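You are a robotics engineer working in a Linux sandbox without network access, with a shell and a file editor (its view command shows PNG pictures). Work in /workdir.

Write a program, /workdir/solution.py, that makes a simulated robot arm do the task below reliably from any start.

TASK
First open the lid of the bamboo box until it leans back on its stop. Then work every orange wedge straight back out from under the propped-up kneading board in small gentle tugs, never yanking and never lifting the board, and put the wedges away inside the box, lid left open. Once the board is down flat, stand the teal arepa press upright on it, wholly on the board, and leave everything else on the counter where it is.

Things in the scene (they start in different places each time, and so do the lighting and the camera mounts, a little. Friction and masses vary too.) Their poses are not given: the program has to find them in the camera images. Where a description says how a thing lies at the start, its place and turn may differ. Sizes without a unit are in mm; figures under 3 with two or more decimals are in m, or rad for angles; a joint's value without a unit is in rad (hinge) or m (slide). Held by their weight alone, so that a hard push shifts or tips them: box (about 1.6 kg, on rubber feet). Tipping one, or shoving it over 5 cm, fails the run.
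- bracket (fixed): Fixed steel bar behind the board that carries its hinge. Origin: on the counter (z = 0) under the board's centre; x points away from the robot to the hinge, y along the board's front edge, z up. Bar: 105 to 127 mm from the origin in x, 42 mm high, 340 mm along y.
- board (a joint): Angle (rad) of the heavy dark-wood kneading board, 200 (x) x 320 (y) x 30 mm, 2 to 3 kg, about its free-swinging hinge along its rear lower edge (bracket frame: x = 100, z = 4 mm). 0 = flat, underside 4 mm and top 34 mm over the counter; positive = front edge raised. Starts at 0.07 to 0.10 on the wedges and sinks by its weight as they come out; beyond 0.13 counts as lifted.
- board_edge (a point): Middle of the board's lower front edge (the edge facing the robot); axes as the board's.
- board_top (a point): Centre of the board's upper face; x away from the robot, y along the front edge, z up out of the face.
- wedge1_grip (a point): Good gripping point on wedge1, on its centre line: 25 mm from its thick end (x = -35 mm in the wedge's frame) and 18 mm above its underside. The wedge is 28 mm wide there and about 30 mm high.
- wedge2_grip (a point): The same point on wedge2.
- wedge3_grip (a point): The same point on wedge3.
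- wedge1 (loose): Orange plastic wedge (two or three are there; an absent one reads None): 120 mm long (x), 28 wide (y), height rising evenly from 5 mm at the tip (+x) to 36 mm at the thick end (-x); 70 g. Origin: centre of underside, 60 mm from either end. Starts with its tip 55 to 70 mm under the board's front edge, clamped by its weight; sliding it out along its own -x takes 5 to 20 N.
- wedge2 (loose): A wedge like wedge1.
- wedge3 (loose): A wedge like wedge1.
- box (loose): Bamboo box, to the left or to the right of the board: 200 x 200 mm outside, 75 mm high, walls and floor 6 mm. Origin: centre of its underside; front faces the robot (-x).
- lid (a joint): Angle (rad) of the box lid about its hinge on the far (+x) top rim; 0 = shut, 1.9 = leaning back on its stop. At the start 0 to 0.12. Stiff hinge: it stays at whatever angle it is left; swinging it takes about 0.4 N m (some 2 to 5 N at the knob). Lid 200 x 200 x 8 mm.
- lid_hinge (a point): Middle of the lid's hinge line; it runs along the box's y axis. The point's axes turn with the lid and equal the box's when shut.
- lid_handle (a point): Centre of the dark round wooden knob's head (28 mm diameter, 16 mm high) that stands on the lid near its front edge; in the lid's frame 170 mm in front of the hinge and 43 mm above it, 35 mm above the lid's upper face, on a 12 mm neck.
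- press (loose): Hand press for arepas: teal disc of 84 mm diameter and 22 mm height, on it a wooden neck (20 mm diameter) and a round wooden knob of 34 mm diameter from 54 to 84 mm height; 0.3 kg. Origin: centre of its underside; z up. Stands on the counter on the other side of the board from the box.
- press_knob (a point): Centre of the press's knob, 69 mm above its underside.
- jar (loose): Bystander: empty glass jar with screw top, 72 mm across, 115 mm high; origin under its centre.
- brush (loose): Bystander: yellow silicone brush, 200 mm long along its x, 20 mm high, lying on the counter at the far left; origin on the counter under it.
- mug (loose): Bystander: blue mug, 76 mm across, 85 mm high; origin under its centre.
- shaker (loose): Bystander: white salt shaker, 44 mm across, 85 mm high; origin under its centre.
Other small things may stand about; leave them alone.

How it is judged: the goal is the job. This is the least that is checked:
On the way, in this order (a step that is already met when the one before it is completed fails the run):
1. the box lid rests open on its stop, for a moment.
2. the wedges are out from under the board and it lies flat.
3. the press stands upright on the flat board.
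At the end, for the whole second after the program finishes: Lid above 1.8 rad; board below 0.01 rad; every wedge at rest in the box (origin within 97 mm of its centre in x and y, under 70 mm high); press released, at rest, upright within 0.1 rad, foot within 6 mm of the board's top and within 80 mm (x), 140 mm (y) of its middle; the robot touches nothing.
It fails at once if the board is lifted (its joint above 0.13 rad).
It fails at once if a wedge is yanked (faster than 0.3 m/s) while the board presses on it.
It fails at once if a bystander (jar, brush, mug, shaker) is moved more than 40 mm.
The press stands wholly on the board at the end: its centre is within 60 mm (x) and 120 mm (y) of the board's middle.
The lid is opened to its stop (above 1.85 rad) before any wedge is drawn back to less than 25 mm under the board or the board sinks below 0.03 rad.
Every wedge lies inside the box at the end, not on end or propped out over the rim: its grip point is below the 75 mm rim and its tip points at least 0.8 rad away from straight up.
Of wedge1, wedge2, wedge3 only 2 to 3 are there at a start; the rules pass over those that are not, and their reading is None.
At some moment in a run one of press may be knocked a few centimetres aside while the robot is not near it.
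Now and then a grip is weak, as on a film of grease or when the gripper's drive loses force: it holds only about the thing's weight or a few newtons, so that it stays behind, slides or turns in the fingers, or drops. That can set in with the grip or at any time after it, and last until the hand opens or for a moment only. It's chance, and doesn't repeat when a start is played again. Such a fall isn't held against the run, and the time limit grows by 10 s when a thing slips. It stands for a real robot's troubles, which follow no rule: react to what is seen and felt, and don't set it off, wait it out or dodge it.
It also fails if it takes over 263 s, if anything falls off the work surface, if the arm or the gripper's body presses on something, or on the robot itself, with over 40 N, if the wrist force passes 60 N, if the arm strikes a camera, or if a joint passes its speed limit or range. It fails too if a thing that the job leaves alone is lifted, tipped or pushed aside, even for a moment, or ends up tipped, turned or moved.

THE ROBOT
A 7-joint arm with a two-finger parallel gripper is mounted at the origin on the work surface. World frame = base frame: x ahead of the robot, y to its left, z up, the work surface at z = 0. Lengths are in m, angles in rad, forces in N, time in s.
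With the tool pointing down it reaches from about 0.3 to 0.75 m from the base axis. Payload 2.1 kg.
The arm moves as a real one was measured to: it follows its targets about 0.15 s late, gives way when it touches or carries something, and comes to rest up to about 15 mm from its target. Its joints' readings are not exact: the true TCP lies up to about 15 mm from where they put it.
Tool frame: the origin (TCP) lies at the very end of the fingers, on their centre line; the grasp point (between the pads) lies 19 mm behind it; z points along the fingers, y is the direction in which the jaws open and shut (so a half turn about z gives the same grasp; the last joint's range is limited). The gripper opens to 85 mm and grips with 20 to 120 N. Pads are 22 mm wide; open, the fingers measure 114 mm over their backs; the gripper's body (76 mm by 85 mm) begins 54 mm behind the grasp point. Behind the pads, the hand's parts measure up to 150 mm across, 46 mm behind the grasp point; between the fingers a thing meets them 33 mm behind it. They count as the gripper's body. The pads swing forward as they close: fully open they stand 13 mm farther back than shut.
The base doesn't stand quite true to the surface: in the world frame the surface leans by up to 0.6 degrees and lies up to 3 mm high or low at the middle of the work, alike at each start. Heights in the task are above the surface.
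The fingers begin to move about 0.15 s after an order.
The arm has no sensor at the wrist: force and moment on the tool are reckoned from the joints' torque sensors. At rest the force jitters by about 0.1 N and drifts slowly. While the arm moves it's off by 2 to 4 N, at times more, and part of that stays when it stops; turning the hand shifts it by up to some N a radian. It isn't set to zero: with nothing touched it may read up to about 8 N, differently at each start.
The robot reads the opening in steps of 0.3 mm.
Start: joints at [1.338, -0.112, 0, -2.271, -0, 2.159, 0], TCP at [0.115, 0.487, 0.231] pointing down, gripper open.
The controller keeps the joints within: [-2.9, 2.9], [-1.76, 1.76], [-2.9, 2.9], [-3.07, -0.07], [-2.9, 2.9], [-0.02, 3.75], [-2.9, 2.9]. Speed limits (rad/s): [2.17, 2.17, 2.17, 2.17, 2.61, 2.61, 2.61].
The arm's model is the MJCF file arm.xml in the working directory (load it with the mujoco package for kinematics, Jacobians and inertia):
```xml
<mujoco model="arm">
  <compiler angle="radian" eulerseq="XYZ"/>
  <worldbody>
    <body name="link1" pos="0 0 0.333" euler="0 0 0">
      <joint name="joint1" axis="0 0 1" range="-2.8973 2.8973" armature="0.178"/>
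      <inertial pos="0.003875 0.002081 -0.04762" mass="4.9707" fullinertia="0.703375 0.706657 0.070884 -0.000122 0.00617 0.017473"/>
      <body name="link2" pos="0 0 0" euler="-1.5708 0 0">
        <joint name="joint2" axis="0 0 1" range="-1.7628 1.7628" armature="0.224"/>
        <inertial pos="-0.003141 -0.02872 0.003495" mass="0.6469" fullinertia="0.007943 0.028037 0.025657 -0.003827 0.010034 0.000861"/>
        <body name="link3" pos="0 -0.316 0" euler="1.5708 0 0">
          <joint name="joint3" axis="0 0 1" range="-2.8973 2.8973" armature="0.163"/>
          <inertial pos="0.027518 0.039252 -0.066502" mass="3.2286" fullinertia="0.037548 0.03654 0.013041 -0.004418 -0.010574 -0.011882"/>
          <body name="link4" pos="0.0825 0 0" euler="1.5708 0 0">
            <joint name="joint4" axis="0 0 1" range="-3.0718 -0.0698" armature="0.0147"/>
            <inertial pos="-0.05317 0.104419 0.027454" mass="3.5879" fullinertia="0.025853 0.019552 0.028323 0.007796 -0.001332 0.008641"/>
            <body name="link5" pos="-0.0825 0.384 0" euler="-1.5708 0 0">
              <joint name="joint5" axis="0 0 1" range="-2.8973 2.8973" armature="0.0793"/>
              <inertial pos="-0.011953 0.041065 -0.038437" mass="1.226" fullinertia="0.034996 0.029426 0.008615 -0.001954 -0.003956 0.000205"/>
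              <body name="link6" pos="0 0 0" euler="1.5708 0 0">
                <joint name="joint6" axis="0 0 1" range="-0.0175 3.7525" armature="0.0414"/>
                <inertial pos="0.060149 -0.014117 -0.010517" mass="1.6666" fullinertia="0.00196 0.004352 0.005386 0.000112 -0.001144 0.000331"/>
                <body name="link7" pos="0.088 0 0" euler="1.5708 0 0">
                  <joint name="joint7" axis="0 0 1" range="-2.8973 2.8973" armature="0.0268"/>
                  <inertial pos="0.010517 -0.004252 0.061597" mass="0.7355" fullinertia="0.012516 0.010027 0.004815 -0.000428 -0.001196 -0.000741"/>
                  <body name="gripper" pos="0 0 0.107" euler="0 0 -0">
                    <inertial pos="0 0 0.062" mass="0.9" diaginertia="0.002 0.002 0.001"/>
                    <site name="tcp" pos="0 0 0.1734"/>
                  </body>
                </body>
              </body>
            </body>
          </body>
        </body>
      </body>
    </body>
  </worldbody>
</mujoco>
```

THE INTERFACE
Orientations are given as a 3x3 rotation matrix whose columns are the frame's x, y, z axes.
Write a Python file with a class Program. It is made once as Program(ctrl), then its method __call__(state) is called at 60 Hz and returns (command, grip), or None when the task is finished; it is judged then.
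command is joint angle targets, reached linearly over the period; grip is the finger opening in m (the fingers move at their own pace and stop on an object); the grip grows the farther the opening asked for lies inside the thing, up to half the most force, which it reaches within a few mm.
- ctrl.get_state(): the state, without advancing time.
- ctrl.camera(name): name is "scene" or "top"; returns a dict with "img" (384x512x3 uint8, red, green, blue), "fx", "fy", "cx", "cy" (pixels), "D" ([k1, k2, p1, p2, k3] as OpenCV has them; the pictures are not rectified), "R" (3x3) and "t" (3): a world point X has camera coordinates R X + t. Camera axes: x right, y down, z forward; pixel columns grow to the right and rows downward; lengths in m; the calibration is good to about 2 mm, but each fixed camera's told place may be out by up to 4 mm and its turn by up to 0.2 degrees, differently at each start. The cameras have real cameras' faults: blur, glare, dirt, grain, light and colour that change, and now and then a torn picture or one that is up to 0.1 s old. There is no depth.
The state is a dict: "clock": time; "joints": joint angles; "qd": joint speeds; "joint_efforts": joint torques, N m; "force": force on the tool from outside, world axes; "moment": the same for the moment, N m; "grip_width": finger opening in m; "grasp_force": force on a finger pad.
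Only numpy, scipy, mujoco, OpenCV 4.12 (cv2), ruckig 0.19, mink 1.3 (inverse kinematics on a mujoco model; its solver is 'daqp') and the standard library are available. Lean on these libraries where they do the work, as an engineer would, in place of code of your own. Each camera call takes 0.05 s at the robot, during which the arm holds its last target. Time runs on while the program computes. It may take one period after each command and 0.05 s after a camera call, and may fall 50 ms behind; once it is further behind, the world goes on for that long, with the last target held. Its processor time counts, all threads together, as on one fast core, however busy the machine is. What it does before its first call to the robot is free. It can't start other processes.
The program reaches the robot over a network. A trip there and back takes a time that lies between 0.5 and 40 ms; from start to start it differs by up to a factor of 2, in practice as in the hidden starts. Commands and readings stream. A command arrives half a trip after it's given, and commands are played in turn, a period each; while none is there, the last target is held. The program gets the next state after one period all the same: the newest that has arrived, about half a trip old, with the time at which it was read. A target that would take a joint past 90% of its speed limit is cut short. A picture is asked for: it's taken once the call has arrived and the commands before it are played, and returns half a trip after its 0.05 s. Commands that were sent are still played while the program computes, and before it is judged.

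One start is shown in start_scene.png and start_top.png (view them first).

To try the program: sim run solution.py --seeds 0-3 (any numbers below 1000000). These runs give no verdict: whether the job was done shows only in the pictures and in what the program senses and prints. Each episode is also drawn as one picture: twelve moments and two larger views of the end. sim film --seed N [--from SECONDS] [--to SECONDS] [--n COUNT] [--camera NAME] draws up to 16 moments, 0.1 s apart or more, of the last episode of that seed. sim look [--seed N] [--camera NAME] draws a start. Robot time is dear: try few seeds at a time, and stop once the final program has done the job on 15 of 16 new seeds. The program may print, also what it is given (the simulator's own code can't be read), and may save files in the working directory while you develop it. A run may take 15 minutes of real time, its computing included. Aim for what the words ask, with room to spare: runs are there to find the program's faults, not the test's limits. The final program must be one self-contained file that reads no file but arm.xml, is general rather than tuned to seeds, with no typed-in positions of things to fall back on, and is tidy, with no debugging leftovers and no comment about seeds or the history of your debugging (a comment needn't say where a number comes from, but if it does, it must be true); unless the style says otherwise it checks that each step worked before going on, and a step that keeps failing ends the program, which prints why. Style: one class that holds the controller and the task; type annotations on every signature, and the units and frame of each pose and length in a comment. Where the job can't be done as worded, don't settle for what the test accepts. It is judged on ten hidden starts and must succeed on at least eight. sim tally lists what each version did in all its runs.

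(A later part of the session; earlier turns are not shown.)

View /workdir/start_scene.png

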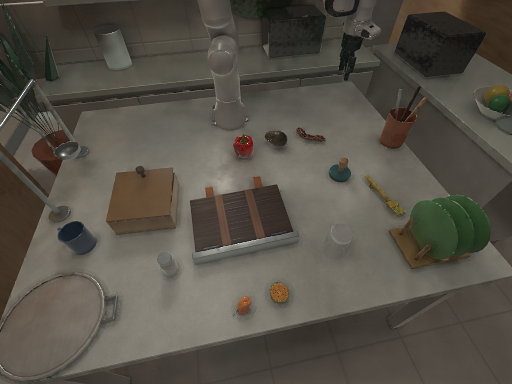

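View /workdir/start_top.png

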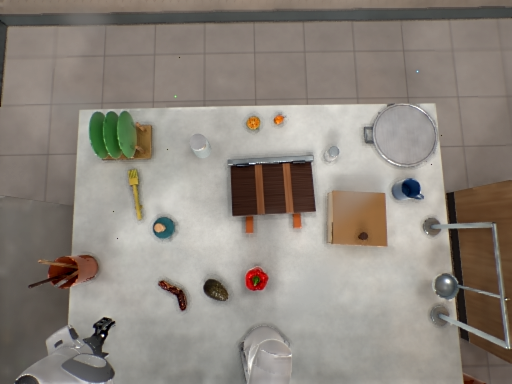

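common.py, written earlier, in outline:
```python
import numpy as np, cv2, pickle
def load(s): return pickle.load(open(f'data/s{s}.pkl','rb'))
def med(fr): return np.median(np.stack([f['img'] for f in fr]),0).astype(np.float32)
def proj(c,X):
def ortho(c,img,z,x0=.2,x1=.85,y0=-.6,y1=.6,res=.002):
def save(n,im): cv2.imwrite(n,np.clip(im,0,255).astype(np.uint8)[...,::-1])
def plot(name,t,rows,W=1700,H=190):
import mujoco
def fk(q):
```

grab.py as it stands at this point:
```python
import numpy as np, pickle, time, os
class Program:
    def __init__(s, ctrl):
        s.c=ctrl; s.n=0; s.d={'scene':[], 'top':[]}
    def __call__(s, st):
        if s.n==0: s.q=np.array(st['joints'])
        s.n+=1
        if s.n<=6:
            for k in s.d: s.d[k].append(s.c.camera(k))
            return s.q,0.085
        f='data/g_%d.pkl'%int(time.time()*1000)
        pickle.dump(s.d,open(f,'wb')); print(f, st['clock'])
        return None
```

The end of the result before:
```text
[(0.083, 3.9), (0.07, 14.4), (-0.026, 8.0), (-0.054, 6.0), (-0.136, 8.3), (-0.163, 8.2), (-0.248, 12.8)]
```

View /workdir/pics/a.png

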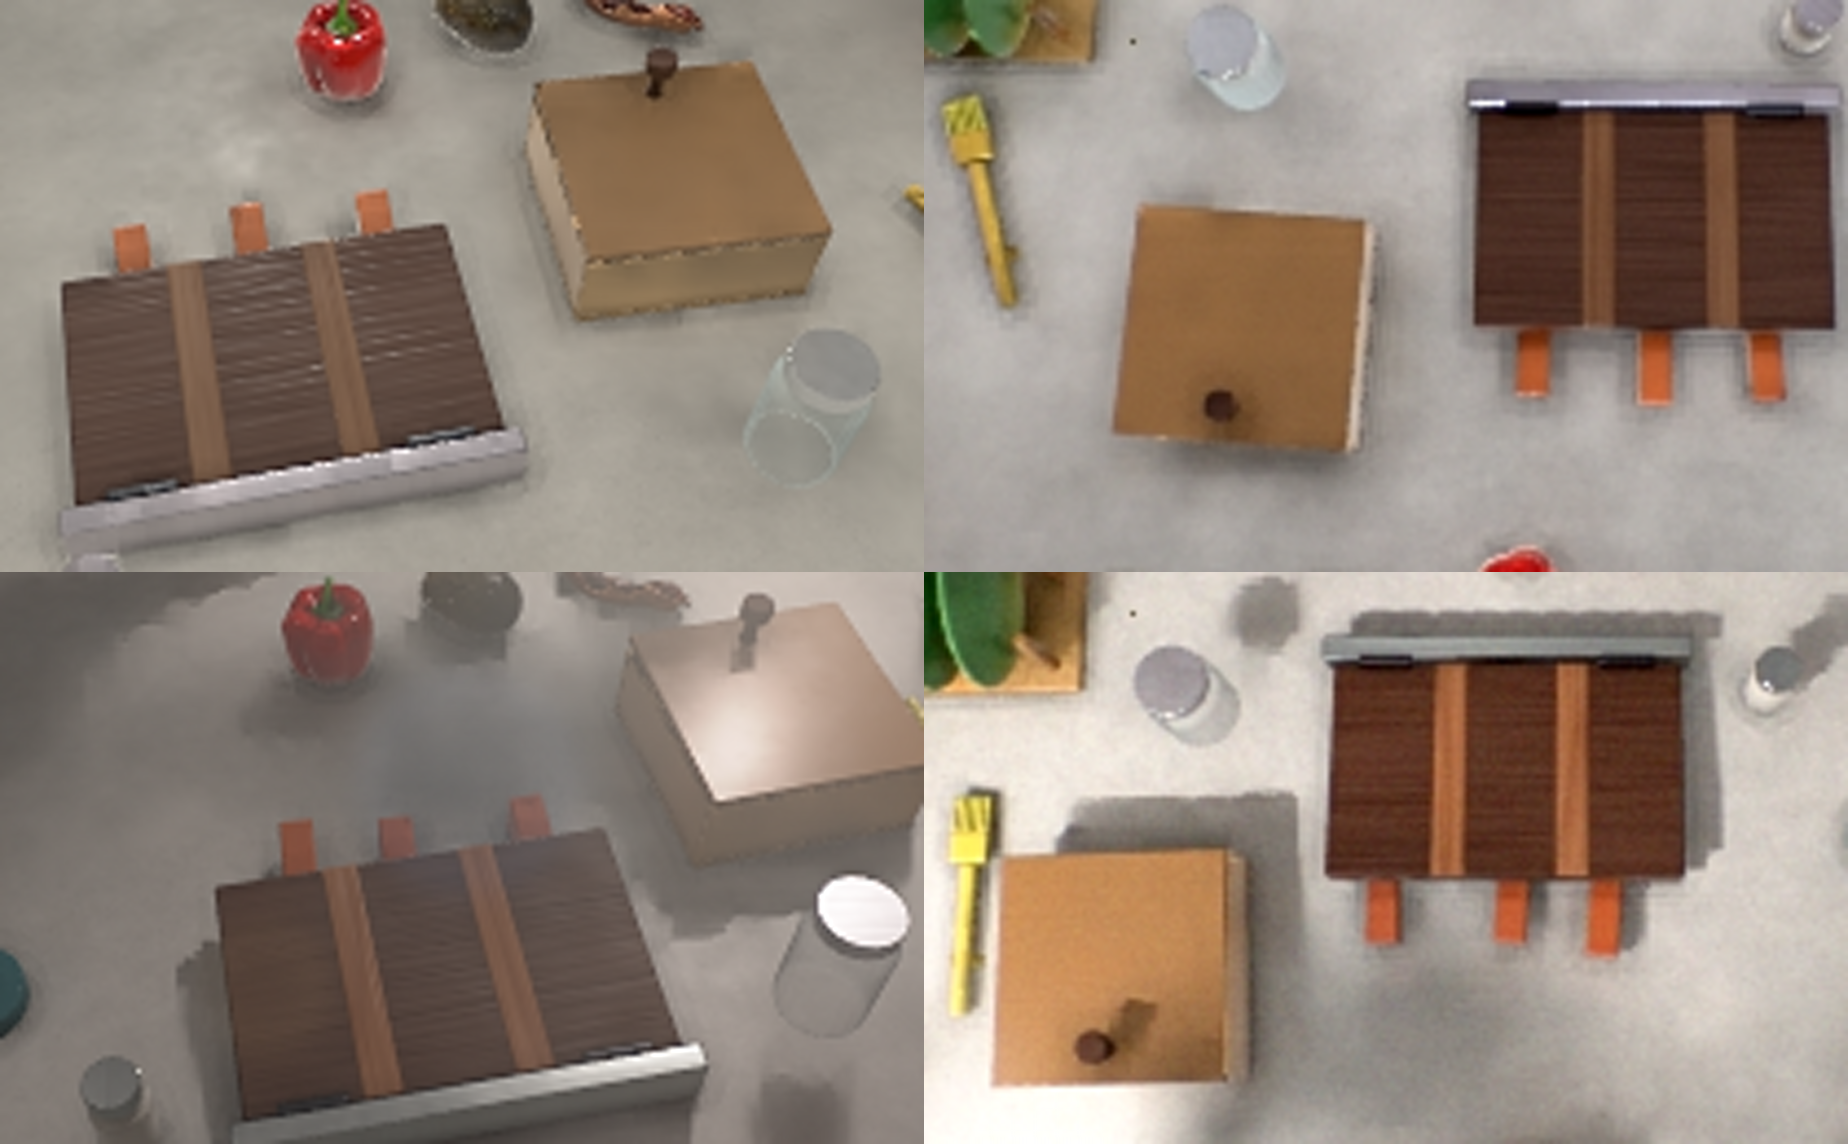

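```bash
cd /workdir; cat > p_head.py <<'E'
"""Opens the box, tugs the wedges out from under the board, stows them, sets the press on the board.

Lengths are in m, angles in rad, forces in N and times in s. Positions and poses are in the world
frame (the robot's base; z = 0 on the counter) unless a comment names another frame. A pose is a
4x4 matrix that takes points from a thing's own frame to the world.

Things are found by fitting their known shapes to both cameras' pictures. The error of the joints'
readings is measured at each start, by touching the counter and by watching the fingers move.
"""
from collections import deque
from itertools import product
from typing import Any, Callable, Generator, Sequence

import cv2
import mink
import mujoco
import numpy as np
import ruckig
from scipy.optimize import minimize
from scipy.spatial.transform import Rotation

Array = np.ndarray
Vector = Sequence[float] | Array
View = dict[str, Any]  # a camera's calibration, its picture and maps made from the picture
Part = tuple[Array, float]  # a convex solid's corners (m, world) and the shade it is drawn in
Steps = Generator[None, None, Any]  # an action; it yields once per control period

PERIOD = 1 / 60  # s
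LAG_PERIODS = 9  # the arm follows its targets this many periods late
ATTEMPTS = 4  # tries of a step before the program gives up
UP = np.array([0.0, 0.0, 1.0])  # world
WORK_AREA = (0.2, 0.88, -0.64, 0.64)  # m, world: x and y range that is searched for things
MAP_CELL = 0.004  # m, cell of the bird's-eye maps of that area
LOOKOUT = np.array([0.27, 0.0, 0.28])  # m, world: TCP where the arm hides nothing from the cameras
TRAVEL_HEIGHT = 0.2  # m, TCP over the counter on the way between things
PAD_DEPTH = 0.019  # m, from the TCP back to the grasp point

BOARD_TOP = 0.034  # m, over the counter when the board lies flat
BOARD_STRIPES = (-0.074, -0.046, 0.036, 0.064)  # m, board frame: y of its inlays' edges
BOX_RIM, BOX_FLOOR = 0.075, 0.006  # m, over the counter
LID_KNOB = np.array([-0.17, 0.0, 0.043])  # m, lid frame (origin at the hinge)
LID_HANDOVER, LID_STOP = 1.25, 1.9  # rad: drawn by its knob to the first, pushed on to the second
PRESS_KNOB = np.array([0.0, 0.0, 0.069])  # m, press frame
WEDGE_WIDTH = 0.028  # m
WEDGE = np.array([(x, y, z) for x, top in ((-0.06, 0.036), (0.06, 0.005))
                  for y in (-0.014, 0.014) for z in (0.0, top)])  # m, wedge frame: corners


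def pose(position: Vector = (0, 0, 0), yaw: float = 0, pitch: float = 0, roll: float = 0) -> Array:
    """Pose from a position (m) and turns (rad) about z, then the new y, then the new x."""
    cz, cy, cx = np.cos([yaw, pitch, roll])
    sz, sy, sx = np.sin([yaw, pitch, roll])
    return np.array([[cz * cy, cz * sy * sx - sz * cx, cz * sy * cx + sz * sx, position[0]],
                     [sz * cy, sz * sy * sx + cz * cx, sz * sy * cx - cz * sx, position[1]],
                     [-sy, cy * sx, cy * cx, position[2]],
                     [0, 0, 0, 1]])


def hand(position: Vector, yaw: float, lean: float = 0, roll: float = 0) -> Array:
    """Tool pose with the fingers down; `lean` swings them ahead and `roll` to the left (rad)."""
    return pose(position, yaw, -lean, np.pi + roll)


def place(frame: Array, points: Vector) -> Array:
    """World coordinates (m) of points given in a frame."""
    return np.asarray(points) @ frame[:3, :3].T + frame[:3, 3]


def within(frame: Array, points: Vector) -> Array:
    """Coordinates (m) in a frame of points given in the world."""
    return (np.asarray(points) - frame[:3, 3]) @ frame[:3, :3]


def heading(frame: Array) -> float:
    """Direction (rad, world) of a frame's x axis as seen from above."""
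    return float(np.arctan2(frame[1, 0], frame[0, 0]))


def cuboid(x: Vector, y: Vector, z: Vector) -> Array:
    """Corners of a block from its extent (m) along each axis."""
    return np.array(list(product(x, y, z)))


def turned(*profile: tuple[float, float]) -> Array:
    """Corners of a solid that is round about z, from (radius, height) pairs in m."""
    return np.array([(r * np.cos(a), r * np.sin(a), z)
                     for r, z in profile for a in np.arange(16) * np.pi / 8])


def rectangle(x: Vector, y: Vector, z: float) -> Array:
    """Corners, in order, of a level rectangle from its extent and height (m)."""
    return cuboid(x, y, [z])[[0, 1, 3, 2]]


def outline(corners: Vector, closed: bool = True) -> Array:
    """A line through corners, cut into pieces of about 8 mm: (n, 2 ends, 3), m."""
    corners = np.asarray(corners)
    pieces = []
    for start, end in zip(corners if closed else corners[:-1], np.roll(corners, -1, 0)):
        points = np.linspace(start, end, 2 + int(np.linalg.norm(end - start) / 0.008))
        pieces.append(np.stack([points[:-1], points[1:]], 1))
    return np.concatenate(pieces)


def hinged_board(bracket: Array, angle: float) -> Array:
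    """Pose of the middle of the board's upper face."""
    return bracket @ pose((0.1, 0, 0.004), pitch=angle) @ pose((-0.1, 0, 0.03))


def hinged_lid(box: Array, angle: float) -> Array:
    """Pose of the lid's frame, whose origin is the middle of its hinge."""
    return box @ pose((0.1, 0, BOX_RIM), pitch=angle)


def finger_solids(opening: float) -> list[Array]:
    """Corners (m, tool frame) of the links of both fingers at an opening (m)."""
    spread = opening / 2 - 0.0055  # the pins below are (y, z) in the tool frame
    base_pin, drive_pin = np.array([0.013, -0.102]), np.array([0.031, -0.108])
    inner_pin = base_pin + (spread, np.sqrt(0.0575 ** 2 - spread ** 2))
    outer_pin = inner_pin + (0.018, -0.0065)
    swing = 0.58 - np.arcsin(spread / 0.0575)
    knuckle = drive_pin + 0.032 * np.array([np.cos(swing), np.sin(swing)])
    links = [(base_pin, inner_pin, 0.006, 0.018), (drive_pin, knuckle, 0.006, 0.01),
             (knuckle, outer_pin, 0.006, 0.013), (outer_pin, inner_pin + (0, 0.008), 0.006, 0.008),
             (inner_pin + (-0.003, 0.011), inner_pin + (-0.003, 0.04), 0.0047, 0.011)]
    return [np.array([(x, side * (pin[0] + dy), pin[1] + dz) for pin in (start, end)
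                      for x, dy, dz in product((-depth, depth), (-half, half), (-half, half))])
            for start, end, half, depth in links for side in (-1, 1)]


def project(view: View, points: Array) -> Array:
    """Pixel (column, row) of world points (m), for an array of any shape."""
    seen = points @ view["R"].T + view["t"]
    x, y = seen[..., 0] / seen[..., 2], seen[..., 1] / seen[..., 2]
    k1, k2, p1, p2, k3 = view["D"]
    r2 = x * x + y * y
    radial = 1 + r2 * (k1 + r2 * (k2 + r2 * k3)) + 2 * (p1 * y + p2 * x)
    return np.stack([view["fx"] * (x * radial + p2 * r2) + view["cx"],
                     view["fy"] * (y * radial + p1 * r2) + view["cy"]], -1).astype(np.float32)


def eye(view: View) -> Array:
    """A camera's place (m, world)."""
    return -view["R"].T @ view["t"]


def map_points(height: float) -> Array:
    """World points (m) of the cells of a bird's-eye map: rows along x, columns along y."""
    x, y = np.mgrid[WORK_AREA[0]:WORK_AREA[1]:MAP_CELL, WORK_AREA[2]:WORK_AREA[3]:MAP_CELL]
    return np.stack([x, y, np.full_like(x, height)], -1)


def birds_eye(view: View, layer: str, height: float) -> Array:
    """A layer of a view, mapped onto the level plane at a height (m)."""
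    return cv2.remap(view[layer], project(view, map_points(height)), None, cv2.INTER_LINEAR,
                     borderMode=cv2.BORDER_REPLICATE)


def window(view: View, points: Array, margin: int) -> tuple[slice, slice]:
    """Rows and columns of a picture that hold world points (m), with a margin in pixels."""
    pixels, size = project(view, points), np.array(view["rgb"].shape[1::-1])
    low = np.clip(pixels.min(0) - margin, 0, size - 4).astype(int)
    high = np.clip(pixels.max(0) + margin + 1, low + 4, size).astype(int)
    return slice(low[1], high[1]), slice(low[0], high[0])


def render(view: View, area: tuple[slice, slice], parts: Sequence[Part]) -> Array:
    """How solids would look in a window of a picture; later parts cover earlier ones."""
    rows, columns = area
    size = (columns.stop - columns.start, rows.stop - rows.start)
    fine = np.zeros((4 * size[1], 4 * size[0]), np.float32)
    for corners, shade in parts:
        pixels = (project(view, corners) - (columns.start, rows.start)) * 4 + 1.5
        cv2.fillConvexPoly(fine, cv2.convexHull(np.rint(pixels * 16).astype(np.int32)), shade, shift=4)
    return cv2.GaussianBlur(cv2.resize(fine, size, interpolation=cv2.INTER_AREA), (0, 0), 0.8)


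def correlation(first: Array, second: Array) -> float:
    """Normalised correlation of two arrays of one shape; 0 if either is blank."""
    if first.size < 10:
        return 0.0
    first, second = (first - first.mean()).ravel(), (second - second.mean()).ravel()
    return float(first @ second / np.sqrt((first @ first) * (second @ second) + 1e-6))


def edge_support(view: View, edges: Array) -> float:
    """Mean strength of the picture's edges along outline pieces (m, world)."""
    ends = project(view, edges)
    along = ends[:, 1] - ends[:, 0]
    along /= np.linalg.norm(along, axis=1, keepdims=True) + 1e-6
    du, dv = (cv2.remap(view[key], ends.mean(1)[None], None, cv2.INTER_CUBIC)[0] for key in ("du", "dv"))
    across = np.linalg.norm(du * along[:, 1:] - dv * along[:, :1], axis=1)
    return float(np.sqrt(across).mean())


def best_fit(score: Callable[[Array], float], start: Vector, steps: Vector) -> tuple[Array, float]:
    """Parameters near `start` with the highest score, and that score; `steps` sets their scales."""
    start, steps = np.asarray(start, float), np.asarray(steps, float)
    simplex = np.vstack([np.zeros(len(start)), np.eye(len(start))])
    result = minimize(lambda x: -score(start + x * steps), simplex[0], method="Nelder-Mead",
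                      options={"initial_simplex": simplex, "xatol": 0.04, "fatol": 1.0,
                               "maxfev": 50 * len(start)})
    return start + result.x * steps, float(-result.fun)


# Shapes (m) in each thing's own frame; the board's has its origin in the middle of its upper face.
BOARD_SOLID = cuboid((-0.1, 0.1), (-0.16, 0.16), (-0.03, 0))
BOARD_EDGES = np.concatenate(
    [outline([(0.09, -0.16, 0), (-0.1, -0.16, 0), (-0.1, 0.16, 0), (0.09, 0.16, 0)], closed=False)]
    + [outline([(-0.095, y, 0), (0.085, y, 0)], closed=False)[::2] for y in BOARD_STRIPES])
BRACKET_EDGES = outline(rectangle((0.105, 0.127), (-0.17, 0.17), 0.042))[::2]
LID_EDGES = outline(rectangle((-0.2, 0), (-0.1, 0.1), 0.008))
LID_SOLID = cuboid((-0.2, 0), (-0.1, 0.1), (0, 0.008))
BOX_FOOT_EDGES = outline(rectangle((-0.1, 0.1), (-0.1, 0.1), 0))
KNOB_SOLIDS = (LID_KNOB + turned((0.006, -0.035), (0.006, 0)),
               LID_KNOB + turned((0.014, -0.008), (0.014, 0.008)))
PRESS_PARTS = ((turned((0.042, 0), (0.042, 0.022)), -1.0),  # shaded by how red they are
               (turned((0.01, 0.022), (0.01, 0.054)), 0.7),
               (turned((0.017, 0.054), (0.017, 0.084)), 0.7))
JAR_EDGES = outline(turned((0.036, 0.115)))


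E
cat > p_see.py <<'E'
    # ---------------------------------------------------------------- perception

    def make_view(self, name: str, frames: Sequence[dict[str, Any]]) -> View:
        """Merges frames of a still scene, with colour and brightness scaled to the counter's."""
        view = {key: value for key, value in frames[0].items() if key != "img"}
        stack = np.sort([frame["img"] for frame in frames], axis=0)
        view["rgb"] = stack[1:-1].mean(0, dtype=np.float32)
        view["rgb"] /= np.median(birds_eye(view, "rgb", 0)[::3, ::3], axis=(0, 1)) + 1
        view["red"] = view["rgb"][..., 0] - view["rgb"][..., 1]
        grey = view["rgb"].mean(2, keepdims=True)
        # Colour counts for more than brightness, as shadows have next to none.
        vivid = cv2.GaussianBlur(grey + 3 * (view["rgb"] - grey), (0, 0), 0.7)
        view["du"] = cv2.Sobel(vivid, cv2.CV_32F, 1, 0, scale=1 / 8)
        view["dv"] = cv2.Sobel(vivid, cv2.CV_32F, 0, 1, scale=1 / 8)
        return self.shifted(view, self.top_shift) if name == "top" else view

    @staticmethod
    def shifted(view: View, shift: Vector) -> View:
        """The view with its camera moved by `shift` (m, world x and y)."""
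        return {**view, "t": view["t"] - view["R"][:, :2] @ shift}

    @staticmethod
    def search_outline(views: Sequence[View], edges: Array, yaws: Vector, weight: Array) -> Array:
        """x, y (m) and yaw (rad) in the world at which a near-level outline fits best.

        `weight` is a bird's-eye map of how likely each place is.
        """
        slopes = []
        for view in views:
            flat = cv2.GaussianBlur(birds_eye(view, "rgb", edges[..., 2].mean()), (0, 0), 1.0)
            slopes.append((cv2.Sobel(flat, cv2.CV_32F, 0, 1), cv2.Sobel(flat, cv2.CV_32F, 1, 0)))
        normals = np.arange(8) * np.pi / 8
        strength = np.array([sum(np.sqrt(np.linalg.norm(dx * np.cos(a) + dy * np.sin(a), axis=2))
                                 for dx, dy in slopes) for a in normals], np.float32)
        reach = int(np.linalg.norm(edges[..., :2], axis=-1).max() / MAP_CELL) + 2
        rows, columns = weight.shape
        layers = [np.pad(cv2.GaussianBlur(layer, (0, 0), 1.0), reach)
                  for layer in strength - np.roll(strength, 4, 0)]
        scores = np.zeros((len(yaws), rows, columns), np.float32)
        for score, yaw in zip(scores, yaws):
            for start, end in place(pose(yaw=yaw), edges):
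                row, column = np.rint((start + end)[:2] / 2 / MAP_CELL).astype(int) + reach
                normal = round(np.arctan2(end[0] - start[0], start[1] - end[1]) * 8 / np.pi) % 8
                score += layers[normal][row:row + rows, column:column + columns]
        turn, row, column = np.unravel_index(np.argmax(scores * weight), scores.shape)
        return np.array([*map_points(0)[row, column, :2], yaws[turn]])

    @staticmethod
    def wood_map(views: Sequence[View], height: float) -> Array:
        """Bird's-eye map of the share of wood colour around each place at a height (m)."""
        maps = [birds_eye(view, "rgb", height) for view in views]
        wood = np.mean([flat[..., 0] > 1.12 * flat[..., 2] for flat in maps], axis=0)
        return cv2.blur(wood, (40, 40))

    @staticmethod
    def board_support(views: Sequence[View], bracket: Array, angle: float) -> float:
        """How well the pictures agree with the board at an angle (rad) on its bracket."""
        edges = np.concatenate([place(hinged_board(bracket, angle), BOARD_EDGES),
                                place(bracket, BRACKET_EDGES)])
        return sum(edge_support(view, edges) for view in views)

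    def find_board(self, views: list[View]) -> None:
        """Finds the board, and moves the top camera so that both cameras agree on its place."""
        def support(p: Array) -> float:
            pair = [views[0], self.shifted(views[1], p[4:])]
            return (self.board_support(pair, pose((p[0], p[1], 0), p[2]), p[3])
                    - 10 * (p[3] - 0.085) ** 2 - 100 * p[4:] @ p[4:])

        edges = np.concatenate([place(hinged_board(pose(), 0.085), BOARD_EDGES), BRACKET_EDGES])
        fit = [*self.search_outline(views, edges, np.arange(-0.4, 0.41, 0.04),
                                    self.wood_map(views, BOARD_TOP)), 0.085, 0, 0]
        for _ in range(2):
            fit, score = best_fit(support, fit, (0.003, 0.003, 0.02, 0.01, 0.003, 0.003))
        self.dbg = score
        if score < 0.45:
            raise RuntimeError("the board is not to be seen")
        self.bracket, self.board_angle = pose((fit[0], fit[1], 0), fit[2]), fit[3]
        self.top_shift = fit[4:]
        views[1] = self.shifted(views[1], self.top_shift)

    def find_box(self, views: Sequence[View]) -> None:
        """Finds the box, and the angle of its nearly shut lid."""
        def support(p: Array) -> float:
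            box = pose((p[0], p[1], 0), p[2])
            return self.box_support(views, box, max(p[3], 0)) + min(p[3], 0)

        beside_board = np.abs(within(self.bracket, map_points(0))[..., 1]) > 0.25
        start = self.search_outline(views, place(hinged_lid(pose(), 0.05), LID_EDGES),
                                    np.arange(-0.6, 0.61, 0.05),
                                    self.wood_map(views, BOX_RIM) * beside_board)
        fit, score = max((best_fit(support, [*start, angle], (0.004, 0.004, 0.03, 0.02))
                          for angle in (0.01, 0.06, 0.11)), key=lambda found: found[1])
        self.dbg = score
        if score < 0.45:
            raise RuntimeError("the box is not to be seen")
        self.box, self.lid_angle = pose((fit[0], fit[1], 0), fit[2]), max(fit[3], 0)

    @staticmethod
    def box_support(views: Sequence[View], box: Array, angle: float) -> float:
        """How well the pictures agree with the box at a pose and its lid at an angle (rad)."""
        lid, total = hinged_lid(box, angle), 0.0
        for view in views:
            from_outside = within(lid, eye(view))[2] > 0
            face = LID_EDGES if from_outside else LID_EDGES * (1, 1, 0)
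            outward = np.cross(UP, BOX_FOOT_EDGES[:, 1] - BOX_FOOT_EDGES[:, 0])
            in_sight = np.sum(outward * (within(box, eye(view)) - BOX_FOOT_EDGES[:, 0]), axis=1) > 0
            total += edge_support(view, np.concatenate([place(lid, face),
                                                        place(box, BOX_FOOT_EDGES[in_sight][::2])]))
            if from_outside:
                knob = [(place(lid, solid), -1.0) for solid in KNOB_SOLIDS]
                area = window(view, knob[1][0], 4)
                total += 0.05 * correlation(render(view, area, knob), view["rgb"][area][..., 1])
        return total

    def measure_lid(self, views: Sequence[View]) -> None:
        """Measures the lid's angle, and the box's place anew."""
        start = max(np.arange(0, 2.0, 0.02), key=lambda angle: self.box_support(views, self.box, angle))
        fit, _ = best_fit(lambda p: self.box_support(views, self.box @ pose((p[0], p[1], 0), p[2]), p[3]),
                          (0, 0, 0, start), (0.002, 0.002, 0.01, 0.015))
        self.dbg = fit
        self.lid_angle = best_fit(lambda p: self.box_support(views, self.box, p[0]), [start], [0.01])[0][0]

    def find_press(self, views: Sequence[View]) -> tuple[Array, float]:
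        """Pose of the press, taken as upright on the counter or the board, and how well that fits."""
        def standing(p: Array) -> Array:
            x, y, _ = np.abs(within(self.bracket, (p[0], p[1], 0)))
            return pose((p[0], p[1], BOARD_TOP if x < 0.1 and y < 0.16 else 0))

        teal = 0
        for view in views:
            red, green, blue = cv2.split(birds_eye(view, "rgb", 0.03))
            tint = (np.minimum(green, blue) - red - np.abs(green - blue) / 2) / (green + 0.3)
            teal += cv2.GaussianBlur(np.maximum(tint, 0), (0, 0), 0.025 / MAP_CELL)
        start = map_points(0)[np.unravel_index(np.argmax(teal), teal.shape)]
        areas = [window(view, place(standing(start), turned((0.06, 0), (0.04, 0.09))), 3) for view in views]

        def match(p: Array) -> float:
            parts = [(place(standing(p), solid), shade) for solid, shade in PRESS_PARTS]
            fits = [correlation(render(view, area, parts), view["red"][area])
                    for view, area in zip(views, areas)]
            self.dbg = fits
            return self.pooled(fits)

        fit, score = best_fit(match, start[:2], (0.008, 0.008))
        return standing(fit), score

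    @staticmethod
    def pooled(fits: Vector) -> float:
        """One correlation from the cameras', in which the clearer picture counts for more."""
        return float(np.cbrt(np.mean(np.power(fits, 3))))

    def find_propping_wedges(self, views: Sequence[View]) -> list[Array]:
        """Poses of the wedges that stick out from under the board's front edge."""
        def wedge_at(p: Vector) -> Array:  # p: x, y (m) of the thick end and yaw (rad), bracket frame
            return self.bracket @ pose((p[0], p[1], 0), p[2]) @ pose((0.06, 0, 0))

        def matcher(y: float) -> Callable[[Vector], float]:
            zone = place(self.bracket, cuboid((-0.24, -0.1), (y - 0.035, y + 0.035), (0, 0.03)))
            areas = [window(view, zone, 0) for view in views]
            clear = [render(view, area, [(board, 1.0)]) < 0.1 for view, area in zip(views, areas)]
            return lambda p: self.pooled([
                correlation(render(view, area, [(place(wedge_at(p), WEDGE), 1.0)])[seen],
                            view["red"][area][seen]) for view, area, seen in zip(views, areas, clear)])

        board = place(hinged_board(self.bracket, self.board_angle), BOARD_SOLID)
        places = np.arange(-0.15, 0.151, 0.006)  # m, bracket frame: y along the edge
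        scores = np.array([matcher(y)((-0.16, y, 0)) for y in places])
        wedges = []
        self.dbg = []
        while scores.max() > 0.2:
            y = places[np.argmax(scores)]
            s0 = scores.max()
            scores[np.abs(places - y) < 0.04] = 0
            match = matcher(y)
            fit, _ = best_fit(match, (-0.16, y, 0), (0.008, 0.004, 0.06))
            fit, score = best_fit(match, fit, (0.003, 0.003, -0.06))
            self.dbg.append(np.r_[fit, s0, score].round(3))
            if score > 0.6:
                wedges.append(wedge_at(fit))
        return wedges

E
cat > t_see.py <<'E'
import time,sys
from common import load,save,med
src=open('p_head.py').read()+"class Program:\n"+open('p_see.py').read(); exec(src)
np.set_printoptions(suppress=True,linewidth=220,precision=3); cv2.setNumThreads(1)
def draw(v,items,area,k=3):
    im=cv2.resize(v['rgb'][area]*170,None,fx=k,fy=k,interpolation=cv2.INTER_CUBIC)
    for e in items:
        px=(project(v,e)-(area[1].start,area[0].start)+.5)*k-.5
        if e.ndim==3:
            for p in px.mean(1): cv2.circle(im,tuple(np.rint(p).astype(int)),1,(0,255,0),-1)
        else: cv2.polylines(im,[cv2.convexHull(np.rint(px).astype(np.int32))],True,(0,0,255))
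    return im
if __name__=='__main__':
  ims=[]
  for s in range(24):
    d=load(s); P=Program(); P.top_shift=np.zeros(2); t=time.process_time()
    V=[P.make_view(k,d[k][:5]) for k in ('scene','top')]; t1=time.process_time()-t
    P.find_board(V); print(s,'board',P.bracket[:2,3],np.r_[heading(P.bracket),P.board_angle,P.dbg],P.top_shift*1000,end=' ')
    P.find_box(V); print('box',P.box[:2,3],np.r_[heading(P.box),P.lid_angle,P.dbg],end=' ')
    pr,sc=P.find_press(V); print('press',pr[:3,3],np.r_[P.dbg,sc],(P.find_press(V[:1])[0]-P.find_press(V[1:])[0])[:2,3]*1000)
    W=P.find_propping_wedges(V); print('    ',*P.dbg,'%.2f %.2f'%(t1,time.process_time()-t))
    lid=hinged_lid(P.box,P.lid_angle)
    it=[place(hinged_board(P.bracket,P.board_angle),BOARD_EDGES),place(P.bracket,BRACKET_EDGES),place(lid,LID_EDGES),place(P.box,BOX_FOOT_EDGES),place(lid,KNOB_SOLIDS[1])]+[place(w,WEDGE) for w in W]+[place(pr,a) for a,b in PRESS_PARTS]
    ims.append(np.hstack([draw(V[0],it,(slice(115,275),slice(90,410))),draw(V[1],it,(slice(125,285),slice(95,415)))]))
  save('pics/a.png',np.vstack([ims[i] for i in (1,11,14,21)]))
E
python t_see.py
```

View /workdir/pics/a.png

```text
0 board [ 0.615 -0.117] [-0.073  0.08   1.02 ] [-4.171 -1.961] box [0.471 0.229] [0.044 0.109 0.974] press [ 0.439 -0.376  0.   ] [0.923 0.969 0.946] [-4.042  0.354]
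     [-0.15   0.005  0.057  0.909  0.981] [-0.15  -0.098  0.021  0.903  0.977] 0.10 0.71
1 board [0.61  0.094] [0.075 0.071 0.961] [ 6.428 -7.932] box [0.488 0.43 ] [0.005 0.114 1.106] press [ 0.561 -0.264  0.   ] [0.959 0.97  0.965] [-0.279  0.175]
     [-0.157 -0.091 -0.034  0.969  0.985] [-0.163  0.01  -0.048  0.957  0.98 ] [-0.151  0.099 -0.033  0.918  0.985] 0.07 0.69
2 board [ 0.572 -0.017] [-0.063  0.08   1.061] [-2.6    3.257] box [0.423 0.352] [0.098 0.096 1.057] press [ 0.5   -0.251  0.   ] [0.926 0.892 0.909] [0.81  2.413]
     [-0.154 -0.106 -0.01   0.939  0.98 ] [-0.155  0.003 -0.041  0.935  0.984] 0.07 0.63
3 board [ 0.588 -0.087] [0.018 0.067 0.994] [1.387 2.389] box [0.481 0.269] [-0.044  0.026  1.074] press [ 0.514 -0.45   0.   ] [0.943 0.959 0.951] [0.979 4.061]
     [-0.157 -0.103  0.039  0.977  0.983] [-0.163 -0.001 -0.031  0.972  0.989] [-0.155  0.109 -0.071  0.963  0.986] 0.07 0.66
4 board [ 0.676 -0.   ] [-0.064  0.084  1.002] [-1.526 -2.695] box [0.511 0.34 ] [0.049 0.048 0.987] press [ 0.541 -0.257  0.   ] [0.948 0.967 0.958] [-3.533 -1.842]
     [-0.158 -0.096  0.058  0.973  0.988] [-0.156  0.011 -0.017  0.966  0.98 ] [-0.153  0.109  0.052  0.92   0.972] 0.06 0.70
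5 board [0.628 0.067] [-0.028  0.076  1.051] [ 2.39  -2.255] box [0.481 0.413] [0.111 0.032 1.052] press [ 0.587 -0.374  0.   ] [0.934 0.976 0.955] [-0.721 -1.648]
     [-0.158 -0.097 -0.071  0.963  0.988] [-0.148  0.006 -0.046  0.891  0.977] [-0.148  0.112 -0.026  0.887  0.972] 0.08 0.68
6 board [ 0.67  -0.026] [-0.018  0.074  1.066] [5.948 0.338] box [ 0.519 -0.356] [-0.07   0.036  1.144] press [0.429 0.391 0.   ] [0.922 0.945 0.934] [-6.982  0.685]
     [-0.161 -0.006 -0.083  0.968  0.989] [-0.153 -0.098  0.021  0.944  0.987] [-0.149  0.112 -0.076  0.887  0.986] 0.10 0.75
7 board [ 0.618 -0.005] [-0.04   0.081  0.998] [-2.012  3.145] box [0.466 0.319] [-0.104  0.014  1.073] press [ 0.484 -0.397  0.   ] [0.951 0.963 0.957] [-2.745  1.405]
     [-0.157 -0.001 -0.085  0.956  0.986] [-0.158  0.098  0.015  0.948  0.979] [-0.151 -0.113  0.012  0.933  0.991] 0.07 0.71
8 board [ 0.571 -0.013] [0.049 0.062 1.096] [8.253 1.729] box [ 0.457 -0.388] [-0.048  0.     1.026] press [0.532 0.385 0.   ] [0.929 0.943 0.936] [-6.679 -2.474]
     [-0.16   0.111 -0.056  0.973  0.987] [-0.156 -0.002 -0.1    0.952  0.991] [-0.12  -0.113  0.37   0.229  0.383] 0.06 0.73
9 board [0.655 0.034] [0.049 0.073 1.07 ] [-2.369  1.193] box [0.516 0.401] [0.138 0.15  0.96 ] press [ 0.466 -0.285  0.   ] [0.948 0.965 0.957] [-2.63   0.076]
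     [-0.155  0.006 -0.12   0.934  0.974] [-0.148  0.116 -0.073  0.887  0.952] [-0.147 -0.086 -0.084  0.845  0.974] 0.09 0.75
10 board [0.691 0.05 ] [-0.055  0.082  1.053] [3.421 2.827] box [ 0.547 -0.291] [-0.043  0.088  1.047] press [0.47  0.405 0.   ] [0.939 0.968 0.954] [-5.211  1.624]
     [-0.152  0.113 -0.086  0.928  0.98 ] [-0.15   0.009 -0.019  0.899  0.986] [-0.149 -0.141  0.056  0.288  0.343] 0.09 0.75
11 board [ 0.615 -0.046] [-0.072  0.077  0.65 ] [ 2.523 -0.484] box [ 0.487 -0.365] [0.024 0.031 0.715] press [0.508 0.392 0.   ] [0.937 0.922 0.93 ] [-4.784 -1.635]
     [-0.161  0.091  0.032  0.977  0.985] [-0.155 -0.004  0.039  0.939  0.988] [-0.152 -0.114  0.048  0.917  0.976] 0.06 0.67
12 board [0.607 0.112] [-0.051  0.073  1.063] [ 4.361 -2.847] box [0.445 0.457] [0.092 0.093 1.239] press [ 0.62  -0.228  0.   ] [0.97  0.972 0.971] [ 0.022 -0.104]
     [-0.16  -0.098  0.038  0.978  0.988] [-0.151 -0.007 -0.08   0.913  0.986] 0.08 0.67
13 board [0.638 0.022] [-0.035  0.073  1.079] [-5.043 -3.046] box [0.488 0.372] [0.115 0.059 1.126] press [ 0.637 -0.263  0.   ] [0.948 0.95  0.949] [-3.648  1.588]
     [-0.157  0.109 -0.023  0.975  0.989] [-0.147 -0.    -0.092  0.883  0.99 ] [-0.148 -0.1    0.016  0.874  0.988] 0.09 0.68
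14 board [ 0.627 -0.105] [0.062 0.064 1.037] [ 1.984 -0.697] box [ 0.454 -0.442] [0.025 0.015 1.093] press [0.622 0.309 0.   ] [0.794 0.969 0.891] [ -30.689 -837.313]
     [-0.155  0.006 -0.02   0.961  0.983] [-0.156 -0.093  0.002  0.938  0.982] [-0.153  0.101 -0.084  0.923  0.982] 0.06 0.69
15 board [ 0.615 -0.045] [-0.071  0.068  1.185] [ 4.198 -2.279] box [ 0.488 -0.405] [-0.002  0.089  1.034] press [0.633 0.335 0.   ] [0.786 0.924 0.861] [-8.672  1.669]
     [-0.16  -0.094 -0.009  0.973  0.993] [-0.148  0.007 -0.035  0.894  0.992] 0.07 0.63
16 board [0.641 0.04 ] [-0.021  0.066  1.065] [9.52 4.83] box [0.469 0.379] [0.019 0.047 1.108] press [ 0.578 -0.313  0.   ] [0.944 0.954 0.95 ] [0.174 2.523]
     [-0.162 -0.086 -0.069  0.96   0.992] [-0.152  0.111  0.007  0.919  0.983] [-0.15  -0.004 -0.068  0.902  0.986] 0.08 0.76
17 board [ 0.661 -0.003] [-0.021  0.072  0.974] [ 8.945 -4.981] box [0.523 0.366] [0.021 0.057 0.997] press [ 0.567 -0.36   0.   ] [0.944 0.971 0.957] [-0.339  0.408]
     [-0.164 -0.002 -0.073  0.959  0.992] [-0.149  0.108 -0.008  0.905  0.983] [-0.168 -0.115  0.024  0.483  0.501] 0.06 0.66
18 board [ 0.64  -0.027] [-0.065  0.069  0.988] [ 4.8   -0.983] box [ 0.507 -0.391] [0.068 0.    1.009] press [0.472 0.388 0.   ] [0.868 0.896 0.882] [-5.992  1.248]
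     [-0.16  -0.007  0.03   0.977  0.981] [-0.154 -0.096  0.005  0.958  0.985] [-0.15   0.11   0.     0.905  0.979] 0.07 0.70
19 board [0.562 0.043] [-0.066  0.082  1.087] [-6.86 -1.44] box [ 0.444 -0.335] [0.065 0.037 1.158] press [0.596 0.332 0.   ] [0.919 0.958 0.939] [-6.071  1.28 ]
     [-0.156  0.107 -0.02   0.967  0.985] [-0.153 -0.091 -0.016  0.937  0.986] [-0.151  0.012 -0.051  0.919  0.982] 0.08 0.72
20 board [ 0.636 -0.038] [0.004 0.07  1.047] [1.914 0.286] box [ 0.473 -0.379] [0.016 0.    1.094] press [0.496 0.235 0.   ] [0.96  0.978 0.969] [-2.354  0.148]
     [-0.158  0.006 -0.075  0.973  0.987] [-0.163  0.088  0.008  0.96   0.983] [-0.161 -0.077  0.076  0.518  0.528] [-0.209  0.061  0.416  0.248  0.722] 0.06 0.71
21 board [0.661 0.036] [-0.064  0.079  0.987] [-0.259 -4.   ] box [0.49  0.372] [-0.008  0.036  0.984] press [ 0.635 -0.295  0.   ] [0.914 0.96  0.938] [ 88.188 996.178]
     [-0.159  0.113 -0.055  0.946  0.967] [-0.152 -0.011  0.04   0.91   0.97 ] 0.06 0.65
22 board [0.624 0.012] [0.025 0.077 1.057] [0.853 3.692] box [0.493 0.362] [-0.102  0.071  1.014] press [ 0.661 -0.242  0.   ] [0.739 0.95  0.858] [-497.798 -249.688]
     [-0.158  0.095 -0.022  0.953  0.965] [-0.155  0.003 -0.021  0.94   0.987] [-0.148 -0.087 -0.064  0.888  0.99 ] 0.05 0.63
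23 board [0.64  0.074] [-0.062  0.074  1.055] [1.341 1.886] box [0.512 0.387] [0.015 0.118 1.008] press [ 0.504 -0.387  0.   ] [0.942 0.927 0.935] [-0.078  0.864]
     [-0.156  0.096 -0.004  0.967  0.978] [-0.15  -0.108  0.     0.92   0.992] 0.06 0.66
```

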